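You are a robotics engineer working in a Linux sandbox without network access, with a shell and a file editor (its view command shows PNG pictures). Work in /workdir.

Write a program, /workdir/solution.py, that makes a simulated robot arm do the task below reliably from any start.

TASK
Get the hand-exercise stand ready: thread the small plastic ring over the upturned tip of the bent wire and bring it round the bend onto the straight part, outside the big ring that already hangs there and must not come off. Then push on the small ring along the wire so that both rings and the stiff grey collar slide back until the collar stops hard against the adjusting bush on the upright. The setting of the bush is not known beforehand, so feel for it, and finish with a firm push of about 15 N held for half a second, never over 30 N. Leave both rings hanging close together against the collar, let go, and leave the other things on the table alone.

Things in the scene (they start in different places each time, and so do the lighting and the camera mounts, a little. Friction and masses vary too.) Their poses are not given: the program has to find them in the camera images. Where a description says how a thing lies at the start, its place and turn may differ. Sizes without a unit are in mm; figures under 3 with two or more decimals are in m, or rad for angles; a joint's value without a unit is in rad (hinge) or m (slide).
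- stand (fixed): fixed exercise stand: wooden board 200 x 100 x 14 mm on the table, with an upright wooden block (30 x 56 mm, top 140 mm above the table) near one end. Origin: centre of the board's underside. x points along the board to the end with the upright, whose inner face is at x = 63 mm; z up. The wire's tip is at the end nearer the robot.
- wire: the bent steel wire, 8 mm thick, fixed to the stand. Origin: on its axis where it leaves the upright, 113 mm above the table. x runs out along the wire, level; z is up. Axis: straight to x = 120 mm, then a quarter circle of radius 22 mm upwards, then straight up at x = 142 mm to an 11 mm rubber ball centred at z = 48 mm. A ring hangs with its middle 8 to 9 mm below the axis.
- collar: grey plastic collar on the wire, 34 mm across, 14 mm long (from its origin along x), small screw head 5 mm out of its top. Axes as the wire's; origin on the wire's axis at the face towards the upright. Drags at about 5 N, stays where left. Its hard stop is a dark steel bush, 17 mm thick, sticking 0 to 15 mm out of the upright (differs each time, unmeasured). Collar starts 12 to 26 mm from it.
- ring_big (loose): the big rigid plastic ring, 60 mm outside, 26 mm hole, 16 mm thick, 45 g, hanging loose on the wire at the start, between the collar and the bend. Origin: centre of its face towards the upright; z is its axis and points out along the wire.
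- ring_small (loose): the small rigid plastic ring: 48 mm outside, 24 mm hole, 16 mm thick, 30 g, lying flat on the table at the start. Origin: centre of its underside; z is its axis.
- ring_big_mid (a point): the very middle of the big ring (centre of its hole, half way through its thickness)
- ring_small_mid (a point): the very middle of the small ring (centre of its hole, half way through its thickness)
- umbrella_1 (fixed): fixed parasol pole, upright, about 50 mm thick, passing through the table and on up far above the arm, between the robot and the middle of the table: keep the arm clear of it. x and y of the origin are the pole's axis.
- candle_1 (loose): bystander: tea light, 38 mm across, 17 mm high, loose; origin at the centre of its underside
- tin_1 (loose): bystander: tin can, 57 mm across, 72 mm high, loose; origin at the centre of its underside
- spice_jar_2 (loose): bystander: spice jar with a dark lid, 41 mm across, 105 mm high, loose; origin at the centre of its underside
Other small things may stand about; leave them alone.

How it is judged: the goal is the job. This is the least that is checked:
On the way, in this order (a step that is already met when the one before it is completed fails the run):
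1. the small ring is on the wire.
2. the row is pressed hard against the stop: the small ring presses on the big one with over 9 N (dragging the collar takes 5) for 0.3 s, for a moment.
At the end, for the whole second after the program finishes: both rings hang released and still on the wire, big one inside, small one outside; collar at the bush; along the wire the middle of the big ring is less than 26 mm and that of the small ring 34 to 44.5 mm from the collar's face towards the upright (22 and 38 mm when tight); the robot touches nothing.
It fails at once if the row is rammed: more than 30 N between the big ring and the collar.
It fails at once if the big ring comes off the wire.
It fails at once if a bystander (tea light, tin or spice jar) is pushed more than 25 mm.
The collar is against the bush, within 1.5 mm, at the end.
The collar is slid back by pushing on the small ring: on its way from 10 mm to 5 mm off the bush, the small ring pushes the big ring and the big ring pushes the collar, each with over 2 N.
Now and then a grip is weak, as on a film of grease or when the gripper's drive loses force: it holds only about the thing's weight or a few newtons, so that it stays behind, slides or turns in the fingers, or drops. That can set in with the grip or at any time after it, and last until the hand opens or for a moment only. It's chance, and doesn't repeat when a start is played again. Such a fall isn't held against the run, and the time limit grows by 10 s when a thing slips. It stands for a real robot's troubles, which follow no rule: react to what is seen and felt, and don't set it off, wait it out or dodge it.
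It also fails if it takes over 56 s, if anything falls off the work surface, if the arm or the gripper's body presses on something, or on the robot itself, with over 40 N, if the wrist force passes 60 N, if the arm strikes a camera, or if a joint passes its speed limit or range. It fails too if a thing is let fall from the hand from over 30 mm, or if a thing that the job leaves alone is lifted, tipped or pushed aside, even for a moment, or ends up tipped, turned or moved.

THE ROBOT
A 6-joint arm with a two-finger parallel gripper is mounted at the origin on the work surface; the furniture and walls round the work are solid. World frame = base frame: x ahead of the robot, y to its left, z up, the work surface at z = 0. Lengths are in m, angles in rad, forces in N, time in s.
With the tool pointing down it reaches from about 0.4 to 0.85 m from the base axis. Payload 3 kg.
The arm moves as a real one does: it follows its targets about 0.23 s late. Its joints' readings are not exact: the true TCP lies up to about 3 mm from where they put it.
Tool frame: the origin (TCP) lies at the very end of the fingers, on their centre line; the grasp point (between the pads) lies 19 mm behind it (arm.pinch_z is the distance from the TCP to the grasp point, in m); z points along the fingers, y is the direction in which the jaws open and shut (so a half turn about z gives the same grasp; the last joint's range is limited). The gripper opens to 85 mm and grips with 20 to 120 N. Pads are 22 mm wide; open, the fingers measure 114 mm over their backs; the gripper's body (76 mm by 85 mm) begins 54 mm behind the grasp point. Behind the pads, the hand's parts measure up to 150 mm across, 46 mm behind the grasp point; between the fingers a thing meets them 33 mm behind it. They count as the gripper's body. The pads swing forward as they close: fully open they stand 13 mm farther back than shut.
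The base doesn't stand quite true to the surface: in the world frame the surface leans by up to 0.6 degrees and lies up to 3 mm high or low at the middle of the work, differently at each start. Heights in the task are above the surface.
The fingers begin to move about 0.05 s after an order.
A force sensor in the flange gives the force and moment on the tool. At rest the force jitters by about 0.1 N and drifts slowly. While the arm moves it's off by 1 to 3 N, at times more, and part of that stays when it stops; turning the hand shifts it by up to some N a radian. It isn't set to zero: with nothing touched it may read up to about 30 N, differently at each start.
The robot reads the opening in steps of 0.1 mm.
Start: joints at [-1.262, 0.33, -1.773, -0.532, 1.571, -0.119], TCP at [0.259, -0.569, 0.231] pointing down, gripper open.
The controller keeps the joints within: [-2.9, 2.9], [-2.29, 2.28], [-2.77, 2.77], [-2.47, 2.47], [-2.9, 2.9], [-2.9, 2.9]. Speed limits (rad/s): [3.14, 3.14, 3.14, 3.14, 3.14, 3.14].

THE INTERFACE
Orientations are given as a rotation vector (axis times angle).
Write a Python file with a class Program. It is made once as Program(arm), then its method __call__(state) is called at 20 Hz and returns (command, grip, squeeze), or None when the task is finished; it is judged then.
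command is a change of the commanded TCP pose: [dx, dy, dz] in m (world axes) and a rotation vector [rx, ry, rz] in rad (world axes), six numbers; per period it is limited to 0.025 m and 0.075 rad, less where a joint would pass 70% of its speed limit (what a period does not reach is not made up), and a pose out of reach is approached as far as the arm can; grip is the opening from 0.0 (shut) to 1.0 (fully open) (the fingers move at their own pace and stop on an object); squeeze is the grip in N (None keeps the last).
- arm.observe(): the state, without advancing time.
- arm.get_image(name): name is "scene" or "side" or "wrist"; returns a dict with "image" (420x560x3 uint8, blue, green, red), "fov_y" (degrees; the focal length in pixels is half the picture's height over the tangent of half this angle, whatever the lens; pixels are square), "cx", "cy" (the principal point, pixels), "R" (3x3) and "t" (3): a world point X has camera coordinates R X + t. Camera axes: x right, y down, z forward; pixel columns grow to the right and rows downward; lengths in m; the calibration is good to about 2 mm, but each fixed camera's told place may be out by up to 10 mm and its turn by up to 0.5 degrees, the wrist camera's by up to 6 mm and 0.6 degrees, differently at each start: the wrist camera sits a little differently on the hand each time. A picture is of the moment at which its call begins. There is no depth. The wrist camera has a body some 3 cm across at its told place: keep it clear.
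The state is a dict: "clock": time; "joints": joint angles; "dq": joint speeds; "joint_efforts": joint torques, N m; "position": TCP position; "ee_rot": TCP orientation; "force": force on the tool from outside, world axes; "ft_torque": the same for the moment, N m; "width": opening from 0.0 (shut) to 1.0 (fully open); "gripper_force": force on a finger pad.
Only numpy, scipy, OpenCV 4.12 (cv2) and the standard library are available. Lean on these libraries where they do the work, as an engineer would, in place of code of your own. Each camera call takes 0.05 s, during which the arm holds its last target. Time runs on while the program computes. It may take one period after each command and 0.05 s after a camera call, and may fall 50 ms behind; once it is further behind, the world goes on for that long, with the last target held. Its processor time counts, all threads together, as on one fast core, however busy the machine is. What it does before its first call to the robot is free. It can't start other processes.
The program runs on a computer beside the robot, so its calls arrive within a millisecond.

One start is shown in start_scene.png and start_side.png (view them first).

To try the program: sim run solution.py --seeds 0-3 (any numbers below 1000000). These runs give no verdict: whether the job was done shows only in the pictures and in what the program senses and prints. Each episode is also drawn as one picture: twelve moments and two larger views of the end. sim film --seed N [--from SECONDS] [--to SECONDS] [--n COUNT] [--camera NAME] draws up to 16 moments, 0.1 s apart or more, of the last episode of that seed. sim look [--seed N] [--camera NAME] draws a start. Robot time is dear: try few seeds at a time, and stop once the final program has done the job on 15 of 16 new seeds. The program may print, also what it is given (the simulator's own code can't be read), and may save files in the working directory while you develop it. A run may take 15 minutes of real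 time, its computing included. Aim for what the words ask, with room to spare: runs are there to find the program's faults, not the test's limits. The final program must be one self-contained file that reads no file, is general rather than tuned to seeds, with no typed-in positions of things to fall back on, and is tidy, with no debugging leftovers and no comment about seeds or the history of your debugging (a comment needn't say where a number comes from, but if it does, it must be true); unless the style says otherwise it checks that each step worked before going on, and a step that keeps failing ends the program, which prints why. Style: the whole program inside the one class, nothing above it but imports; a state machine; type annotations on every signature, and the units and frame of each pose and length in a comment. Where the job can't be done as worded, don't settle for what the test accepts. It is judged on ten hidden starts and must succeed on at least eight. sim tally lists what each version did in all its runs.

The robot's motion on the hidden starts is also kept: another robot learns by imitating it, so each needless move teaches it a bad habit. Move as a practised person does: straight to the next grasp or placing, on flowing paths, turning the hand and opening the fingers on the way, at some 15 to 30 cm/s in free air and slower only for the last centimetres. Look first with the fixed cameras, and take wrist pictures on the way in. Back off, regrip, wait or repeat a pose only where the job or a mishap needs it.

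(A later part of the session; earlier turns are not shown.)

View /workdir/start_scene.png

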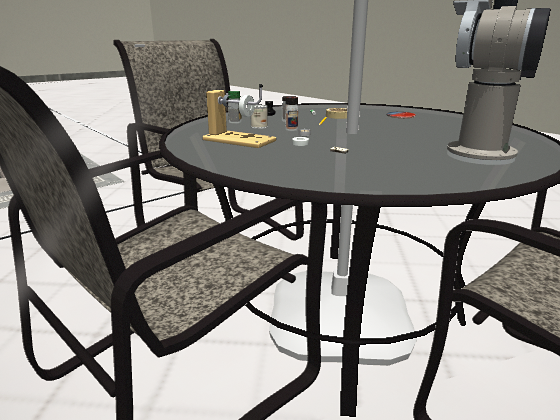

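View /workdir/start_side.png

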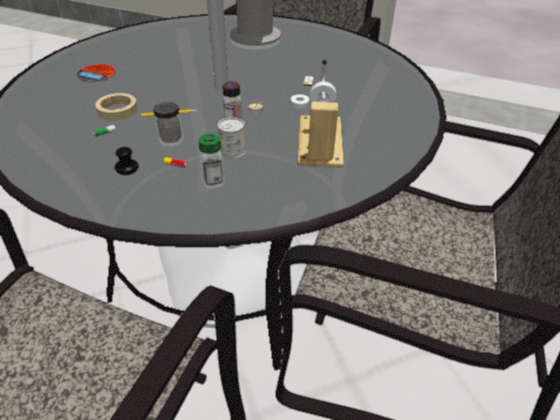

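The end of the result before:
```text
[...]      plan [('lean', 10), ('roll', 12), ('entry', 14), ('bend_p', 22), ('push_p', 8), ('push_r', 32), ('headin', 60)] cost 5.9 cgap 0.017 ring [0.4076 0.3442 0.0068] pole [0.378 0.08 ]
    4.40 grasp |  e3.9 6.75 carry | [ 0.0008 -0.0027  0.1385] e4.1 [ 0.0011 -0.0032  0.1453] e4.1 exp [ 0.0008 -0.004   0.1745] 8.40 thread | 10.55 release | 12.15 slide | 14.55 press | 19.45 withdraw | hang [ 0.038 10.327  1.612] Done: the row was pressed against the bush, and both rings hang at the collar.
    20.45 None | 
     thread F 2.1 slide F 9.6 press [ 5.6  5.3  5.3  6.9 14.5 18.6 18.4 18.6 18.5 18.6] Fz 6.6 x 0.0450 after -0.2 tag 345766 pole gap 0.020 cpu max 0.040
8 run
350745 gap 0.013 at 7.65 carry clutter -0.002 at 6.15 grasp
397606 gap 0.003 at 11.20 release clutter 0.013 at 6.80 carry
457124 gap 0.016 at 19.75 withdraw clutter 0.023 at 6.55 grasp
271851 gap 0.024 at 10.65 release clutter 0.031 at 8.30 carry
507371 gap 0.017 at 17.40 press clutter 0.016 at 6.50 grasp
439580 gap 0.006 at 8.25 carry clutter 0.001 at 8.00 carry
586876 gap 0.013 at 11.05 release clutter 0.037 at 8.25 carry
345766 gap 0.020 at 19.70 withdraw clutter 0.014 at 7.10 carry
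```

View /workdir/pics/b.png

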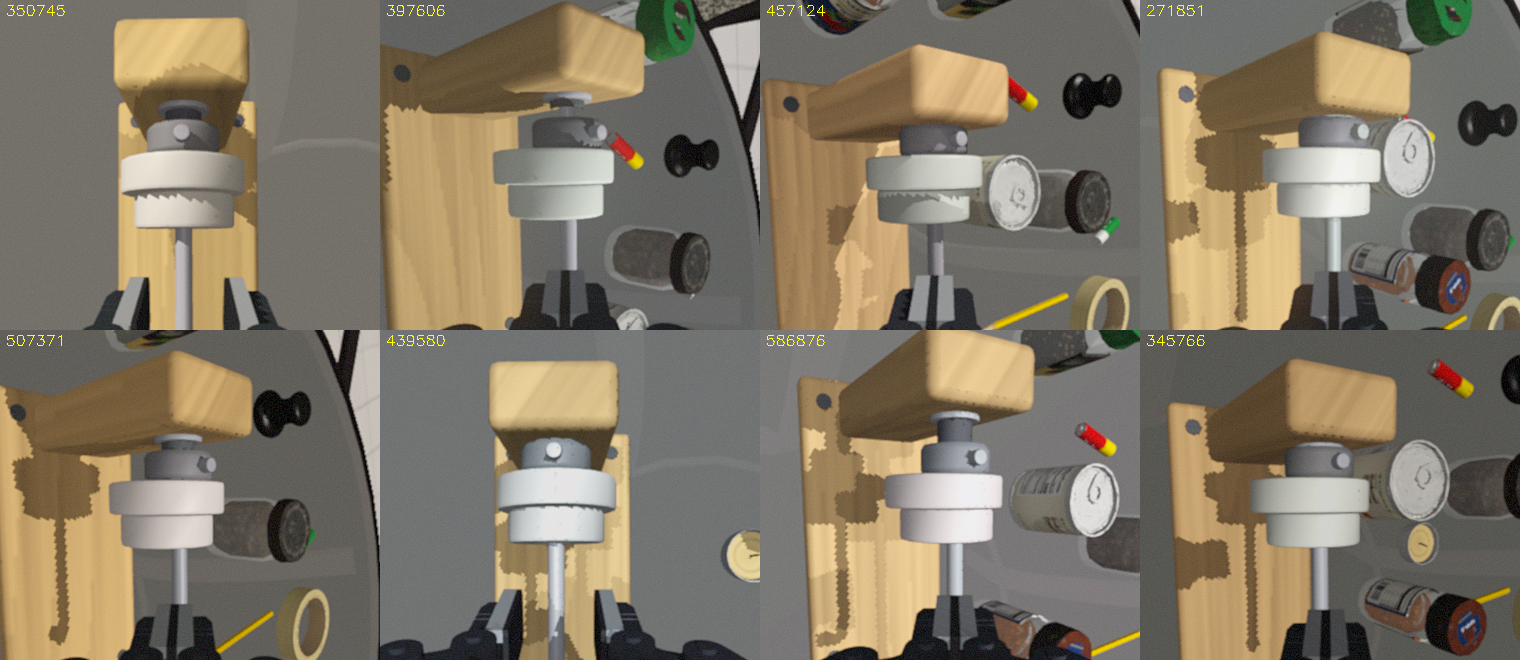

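```bash
cd /workdir/dev; python3 log.py 586876 12.1 16.5 2; python3 log.py 586876 16.5 22 10; echo; python3 log.py 397606 11.8 19 4;  cd ..; sim film --seed 27 --from 12.6 --to 17 --n 12 --camera wrist
```

View /workdir/pics/part_5_27.png

```text
12.10 release  [165.3 -11.9  -7.7] [-1.4 -4.3  5.5] F [ 0.2  0.4 -1.4] w 0.0 g 0 fx 154.39 [0. 0. 0.]
12.20 slide    [165.2 -12.7  -5.9] [-3.6 -3.5  3.6] F [0. 0. 0.] w 0.0 g 0 fx 154.38 [0. 0. 0.]
12.30 slide    [164.6 -14.   -4.2] [-8.2 -2.2  1.9] F [-0.  -0.3 -0.3] w 0.0 g 0 fx 153.72 [0. 0. 0.]
12.40 slide    [162.7 -14.9  -3. ] [-12.3  -1.3   0.7] F [-0.  0.  0.] w 0.0 g 0 fx 151.86 [0. 0. 0.]
12.50 slide    [158.5 -15.5  -0.9] [-14.2  -0.7  -1.4] F [0.1 0.2 0.1] w 0.0 g 0 fx 147.69 [0. 0. 0.]
12.60 slide    [152.8 -16.2   1.7] [-14.4   0.   -4. ] F [-0.6 -0.4 -0.2] w 0.0 g 0 fx 141.99 [0. 0. 0.]
12.70 slide    [147.6 -16.9   1.2] [-15.2   0.7  -3.5] F [-0.3 -1.1 -0.2] w 0.0 g 0 fx 136.70 [0. 0. 0.]
12.80 slide    [142.1 -17.6   0.1] [-15.7   1.4  -2.4] F [-0.1 -0.3  1. ] w 0.0 g 0 fx 131.25 [0. 0. 0.]
12.90 slide    [136.4 -18.3  -0.7] [-16.1   3.6  -0.4] F [-0.2 -0.   0.6] w 0.0 g 0 fx 125.60 [0. 0. 0.]
13.00 slide    [130.7 -19.   -1.1] [-16.3   7.7   3. ] F [ 0.6 -0.2 -0. ] w 0.0 g 0 fx 119.80 [0. 0. 0.]
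13.10 slide    [124.7 -17.4  -0.5] [-16.3   9.5   5.4] F [-0.  -0.4 -0.7] w -0.0 g 0 fx 113.89 [0. 0. 0.]
13.20 slide    [118.7 -14.2   1.4] [-15.8   9.4   6.3] F [-0.2  0.  -1. ] w -0.0 g 0 fx 107.85 [0. 0. 0.]
13.30 slide    [113.  -10.7   3.6] [-15.    6.    4.1] F [ 11.1 -10.2   0.5] w -0.0 g 5 fx 102.10 [0. 0. 0.]
13.40 slide    [107.8  -9.2   5.4] [ 7.5 -2.6 -3.9] F [ 6.7 -8.6  3.9] w -0.0 g 4 fx 96.91 [0. 0. 0.]
13.50 slide    [105.3  -7.9   6.6] [15.7 -7.2 -8. ] F [ 1.7 -2.2  2. ] w -0.0 g 1 fx 94.45 [0. 0. 0.]
13.60 slide    [107.   -7.8   6. ] [15.9 -8.4 -8.3] F [-21.6  -8.4  14.8] w -0.0 g 9 fx 96.11 [0. 0. 0.]
13.70 slide    [110.1  -8.4   5.5] [12.8 -7.8 -7.8] F [-33.3  -6.7  25.8] w 0.0 g 14 fx 99.28 [0. 0. 0.]
13.80 slide    [112.6  -9.3   4.9] [10.3 -6.9 -7.2] F [-32.9  -6.2  35.2] w 0.0 g 17 fx 101.76 [0. 0. 0.]
13.90 slide    [114.1 -10.    4.2] [ 8.8 -6.2 -6.5] F [-31.2  -6.7  36.8] w 0.0 g 17 fx 103.23 [0. 0. 0.]
14.00 slide    [115.1 -10.7   3.5] [ 7.7 -5.5 -5.8] F [-26.3 -12.4  35.9] w 0.0 g 15 fx 104.29 [0. 0. 0.]
14.10 slide    [118.7 -11.3  -0.1] [ 4.2 -4.8 -2.2] F [-2.  -2.3  0.8] w -0.0 g 1 fx 107.84 [0. 0. 0.]
14.20 slide    [120.3 -11.1  -1.3] [ 2.6 -5.1 -0.9] F [-2.2  0.9  1.3] w 0.0 g 1 fx 109.40 [0. 0. 0.]
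14.30 slide    [121.3 -11.7  -2.1] [-0.6 -3.2  0.9] F [0. 0. 0.] w 0.0 g 2 fx 110.40 [0. 0. 0.]
14.40 slide    [122.4 -13.1  -3.2] [-7.   1.2  4.7] F [ 1.2  1.4 -2.5] w 0.0 g 0 fx 111.51 [0. 0. 0.]
14.50 slide    [122.4 -13.4  -3.2] [-13.    4.9   7.7] F [ 0.6 -0.1 -0.2] w 0.0 g 0 fx 111.51 [0. 0. 0.]
14.60 slide    [120.9 -13.8  -2.5] [-17.2   8.6   9.7] F [ 0.6 -0.5 -0.7] w 0.0 g 0 fx 110.03 [0. 0. 0.]
14.70 slide    [115.  -13.5   1.2] [-16.3   8.7   6.5] F [ 0.2 -1.  -0.1] w 0.0 g 0 fx 104.17 [0. 0. 0.]
14.80 slide    [108.8 -10.6   5. ] [-14.5   5.8   2.8] F [ 1.  -2.1  0.8] w -0.0 g 1 fx 97.94 [0. 0. 0.]
14.90 slide    [102.6  -7.9   9.2] [-12.1   3.1  -1.2] F [ 0.1 -0.  -0.3] w -0.0 g 0 fx 91.75 [0. 0. 0.]
15.00 slide    [97.2 -6.2 11.6] [-10.2   1.4  -3.6] F [0.1 0.2 0.8] w -0.0 g 0 fx 86.33 [0. 0. 0.]
15.10 slide    [93.1 -5.3 11. ] [-9.2  0.5 -2.9] F [0.8 0.4 0.7] w -0.0 g 0 fx 82.30 [0. 0. 0.]
15.20 slide    [89.5 -5.  10.5] [-8.   0.2 -2.4] F [ 8.  -1.2  8.3] w 0.0 g 4 fx 78.65 [0. 0. 0.]
15.30 slide    [86.2 -4.9 10.6] [-6.6  0.1 -2.4] F [ 7.8 -1.5  8. ] w 0.0 g 4 fx 75.33 [0. 0. 0.]
15.40 slide    [83.4 -4.8 10.6] [-5.4  0.1 -2.4] F [ 7.6 -1.   7.4] w -0.0 g 4 fx 72.53 [0. 0. 0.]
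15.50 slide    [81.1 -4.8 10.7] [-4.3  0.1 -2.4] F [ 8.2 -1.2  6.8] w -0.0 g 4 fx 70.22 [0. 0. 0.]
15.60 slide    [79.2 -4.8 10.7] [-3.4  0.  -2.4] F [ 7.2 -0.9  6.9] w -0.0 g 4 fx 68.33 [0. 0. 0.]
15.70 slide    [77.7 -4.8 10.7] [-2.7  0.  -2.4] F [ 7.  -0.7  7.4] w -0.0 g 4 fx 66.80 [0. 0. 0.]
15.80 slide    [76.4 -4.8 10.8] [-2.1  0.  -2.4] F [ 7.  -1.5  6.9] w -0.0 g 4 fx 65.58 [0. 0. 0.]
15.90 slide    [75.5 -4.8 10.8] [-1.7  0.  -2.4] F [ 7.1 -1.6  6.7] w -0.0 g 4 fx 64.60 [0. 0. 0.]
16.00 press    [74.7 -4.8 10.8] [-1.2  0.  -2.4] F [ 7.3 -1.2  6.3] w -0.0 g 4 fx 63.81 [0. 0. 0.]
16.10 press    [74.  -4.8 10.8] [-1.   0.  -2.4] F [ 7.7 -1.   6.2] w -0.0 g 4 fx 63.20 [0. 0. 0.]
16.20 press    [73.5 -4.8 10.8] [-1.  -0.  -2.4] F [ 7.6 -0.8  5.5] w -0.0 g 3 fx 62.70 [0. 0. 0.]
16.30 press    [73.1 -4.8 10.8] [-0.9  0.  -2.4] F [ 7.6 -0.9  6. ] w -0.0 g 3 fx 62.25 [0. 0. 0.]
16.40 press    [72.7 -4.8 10.8] [-0.8  0.  -2.4] F [ 8.2 -1.3  6.1] w -0.0 g 3 fx 61.82 [0. 0. 0.]
16.50 press    [72.3 -4.8 10.8] [-0.8  0.  -2.4] F [ 8.4 -1.7  5.8] w -0.0 g 3 fx 61.41 [0. 0. 0.]
16.50 press    [72.3 -4.8 10.8] [-0.8  0.  -2.4] F [ 8.4 -1.7  5.8] w -0.0 g 3 fx 61.41 [0. 0. 0.]
17.00 press    [70.2 -4.8 10.9] [-1.  -0.  -2.4] F [ 6.1 -1.1  5.9] w -0.0 g 3 fx 59.33 [0. 0. 0.]
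17.50 press    [69.4 -4.8 10.7] [ 1.6  0.  -2.3] F [20.3 -3.2 15. ] w 0.0 g 11 fx 58.54 [0. 0. 0.]
18.00 press    [69.4 -4.8 10.7] [ 3.2  0.  -2.3] F [20.6 -3.3 14.4] w 0.0 g 11 fx 58.53 [0. 0. 0.]
18.50 press    [70.4 -5.   9.5] [-0.6  0.2 -1.1] F [-0.6  0.7  0.8] w 0.0 g 0 fx 59.56 [0. 0. 0.]
19.00 press    [70.5 -4.3  8.8] [-3.  -0.5 -0.3] F [-3.3 -4.  17.3] w 0.0 g 8 fx 59.66 [0. 0. 0.]
19.50 press    [69.9 -4.4  8.6] [-0.2 -0.4 -0.2] F [21.5 -3.6 23.9] w 0.0 g 11 fx 59.02 [0. 0. 0.]
20.00 press    [69.9 -4.4  8.8] [ 0.6 -0.4 -0.4] F [14.9 -2.8 16.4] w 0.0 g 8 fx 59.07 [0. 0. 0.]
20.50 press    [70.  -4.4  8.8] [-1.  -0.4 -0.3] F [11.1 -2.9 15.6] w 0.0 g 8 fx 59.15 [0. 0. 0.]
21.00 press    [70.  -4.4  8.8] [-2.  -0.4 -0.3] F [11.3 -2.8 15.7] w 0.0 g 8 fx 59.15 [0. 0. 0.]
21.50 press    [69.8 -4.4  8.9] [-2.2 -0.4 -0.5] F [13.9 -1.9  9.4] w 0.0 g 6 fx 58.93 [0. 0. 0.]
22.00 withdraw [69.8 -4.4  8.7] [ 0.7 -0.5 -0.1] F [15.8 -3.5 17.9] w 0.0 g 10 fx 58.96 [0. 0. 0.]

11.90 slide    [165.5 -15.4  -5.6] [-9.1 -0.5  3.5] F [-0.   0.1  0.5] w 0.0 g 0 fx 154.65 [0. 0. 0.]
12.10 slide    [159.3 -15.5  -2.9] [-14.9  -0.4   0.8] F [0.2 0.2 0.2] w 0.0 g 0 fx 148.47 [0. 0. 0.]
12.30 slide    [148.3 -15.6  -1.2] [-15.9  -0.3  -0.9] F [0.3 0.3 0.2] w 0.0 g 0 fx 137.44 [0. 0. 0.]
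12.50 slide    [135.7 -15.6   1.7] [-15.3   0.9  -2.7] F [ 0.1 -0.1 -0.8] w 0.0 g 0 fx 124.85 [0. 0. 0.]
12.70 slide    [124.  -15.4   1.3] [-15.6   6.3   2.7] F [-0.   0.1 -0.4] w 0.0 g 0 fx 113.15 [0. 0. 0.]
12.90 slide    [111.9 -14.    3.9] [-14.    7.5   2.4] F [ 0.6 -0.5  0.1] w 0.0 g 0 fx 101.08 [0. 0. 0.]
13.10 slide    [101.6  -8.5   6.7] [-11.7   2.   -0.1] F [ 0.4 -0.2  0.2] w 0.0 g 0 fx 90.71 [0. 0. 0.]
13.30 slide    [93.  -6.5  7.4] [-9.4 -0.  -0.6] F [-0.2  0.8 -0.5] w 0.0 g 0 fx 82.13 [0. 0. 0.]
13.50 slide    [86.1 -6.2  7.3] [-6.8 -0.3 -0.5] F [ 0.2 -0.   0.7] w 0.0 g 0 fx 75.19 [0. 0. 0.]
13.70 slide    [81.1 -6.1  7.4] [-4.5 -0.4 -0.5] F [0.4 0.1 0.7] w 0.0 g 1 fx 70.23 [0. 0. 0.]
13.90 slide    [77.8 -6.   7.4] [-3.  -0.5 -0.5] F [ 2.1 -0.4  0.6] w 0.0 g 1 fx 66.96 [0. 0. 0.]
14.10 slide    [75.7 -5.9  7.5] [-2.  -0.6 -0.5] F [ 2.1 -1.2  0.3] w 0.0 g 1 fx 64.85 [0. 0. 0.]
14.30 press    [74.6 -5.8  7.4] [-1.3 -0.7 -0.4] F [ 9.5 -3.3  3.8] w 0.0 g 5 fx 63.70 [0. 0. 0.]
14.50 press    [73.8 -5.8  7.4] [-1.2 -0.7 -0.4] F [ 9.7 -3.3  4.6] w 0.0 g 5 fx 62.97 [0. 0. 0.]
14.70 press    [73.3 -5.8  7.4] [-1.1 -0.7 -0.4] F [10.2 -4.1  4.7] w 0.0 g 5 fx 62.39 [0. 0. 0.]
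14.90 press    [72.7 -5.8  7.4] [-1.  -0.7 -0.4] F [10.8 -4.8  4.8] w 0.0 g 5 fx 61.88 [0. 0. 0.]
15.10 press    [72.3 -5.8  7.4] [-1.1 -0.7 -0.4] F [10.7 -4.4  4.9] w 0.0 g 5 fx 61.43 [0. 0. 0.]
15.30 press    [71.8 -5.8  7.4] [-1.  -0.7 -0.4] F [11.2 -4.4  5. ] w 0.0 g 6 fx 60.95 [0. 0. 0.]
15.50 press    [71.4 -5.7  7.4] [-1.  -0.8 -0.4] F [11.6 -5.   5.4] w 0.0 g 6 fx 60.54 [0. 0. 0.]
15.70 press    [71.  -5.7  7.4] [-1.  -0.8 -0.4] F [11.7 -5.4  5.4] w 0.0 g 6 fx 60.18 [0. 0. 0.]
15.90 press    [70.7 -5.7  7.5] [-1.  -0.8 -0.4] F [11.8 -5.4  5.8] w 0.0 g 6 fx 59.84 [0. 0. 0.]
16.10 press    [70.3 -5.7  7.5] [-1.  -0.8 -0.4] F [11.9 -5.6  6.1] w 0.0 g 6 fx 59.48 [0. 0. 0.]
16.30 press    [70.  -5.7  7.5] [-1.  -0.8 -0.4] F [11.8 -5.8  5.5] w 0.0 g 6 fx 59.14 [0. 0. 0.]
16.50 press    [69.6 -5.7  7.5] [-0.8 -0.8 -0.4] F [12.5 -5.6  5.6] w 0.0 g 6 fx 58.77 [0. 0. 0.]
16.70 press    [69.4 -5.7  7.5] [-0.8 -0.8 -0.4] F [12.7 -6.   5.7] w 0.0 g 6 fx 58.51 [0. 0. 0.]
16.90 press    [69.1 -5.6  7.5] [-0.8 -0.8 -0.4] F [12.9 -5.9  5.6] w 0.0 g 6 fx 58.26 [0. 0. 0.]
17.10 press    [68.9 -5.6  7.5] [-0.9 -0.9 -0.4] F [12.5 -6.3  5.6] w 0.0 g 6 fx 58.01 [0. 0. 0.]
17.30 press    [68.6 -5.6  7.5] [-0.8 -0.9 -0.4] F [13.1 -6.6  5.9] w 0.0 g 6 fx 57.75 [0. 0. 0.]
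17.50 press    [68.4 -5.6  7.5] [-0.7 -0.9 -0.4] F [13.5 -6.7  5.7] w 0.0 g 6 fx 57.55 [0. 0. 0.]
17.70 press    [68.2 -5.6  7.5] [-0.8 -0.9 -0.4] F [13.4 -7.   5.7] w 0.0 g 7 fx 57.39 [0. 0. 0.]
17.90 press    [68.1 -5.6  7.5] [-0.7 -0.9 -0.4] F [13.6 -6.9  5.9] w 0.0 g 7 fx 57.22 [0. 0. 0.]
18.10 press    [67.9 -5.6  7.5] [-0.7 -0.9 -0.4] F [13.7 -7.1  6. ] w 0.0 g 7 fx 57.06 [0. 0. 0.]
18.30 press    [67.8 -5.6  7.5] [-0.7 -0.9 -0.4] F [13.7 -6.9  6.2] w 0.0 g 7 fx 56.92 [0. 0. 0.]
18.50 press    [67.6 -5.6  7.5] [-0.7 -0.9 -0.4] F [13.9 -7.   6. ] w 0.0 g 7 fx 56.79 [0. 0. 0.]
18.70 withdraw [67.5 -5.6  7.5] [ 2.  -1.  -0.3] F [14.2 -7.   6.3] w 0.0 g 7 fx 56.67 [0. 0. 0.]
18.90 withdraw [67.5 -5.6  7.5] [ 9.4 -6.9  5.4] F [13.7 -7.2  6.4] w 0.0 g 7 fx 56.65 [0. 0. 0.]
picture: /workdir/pics/part_5_27.png
```

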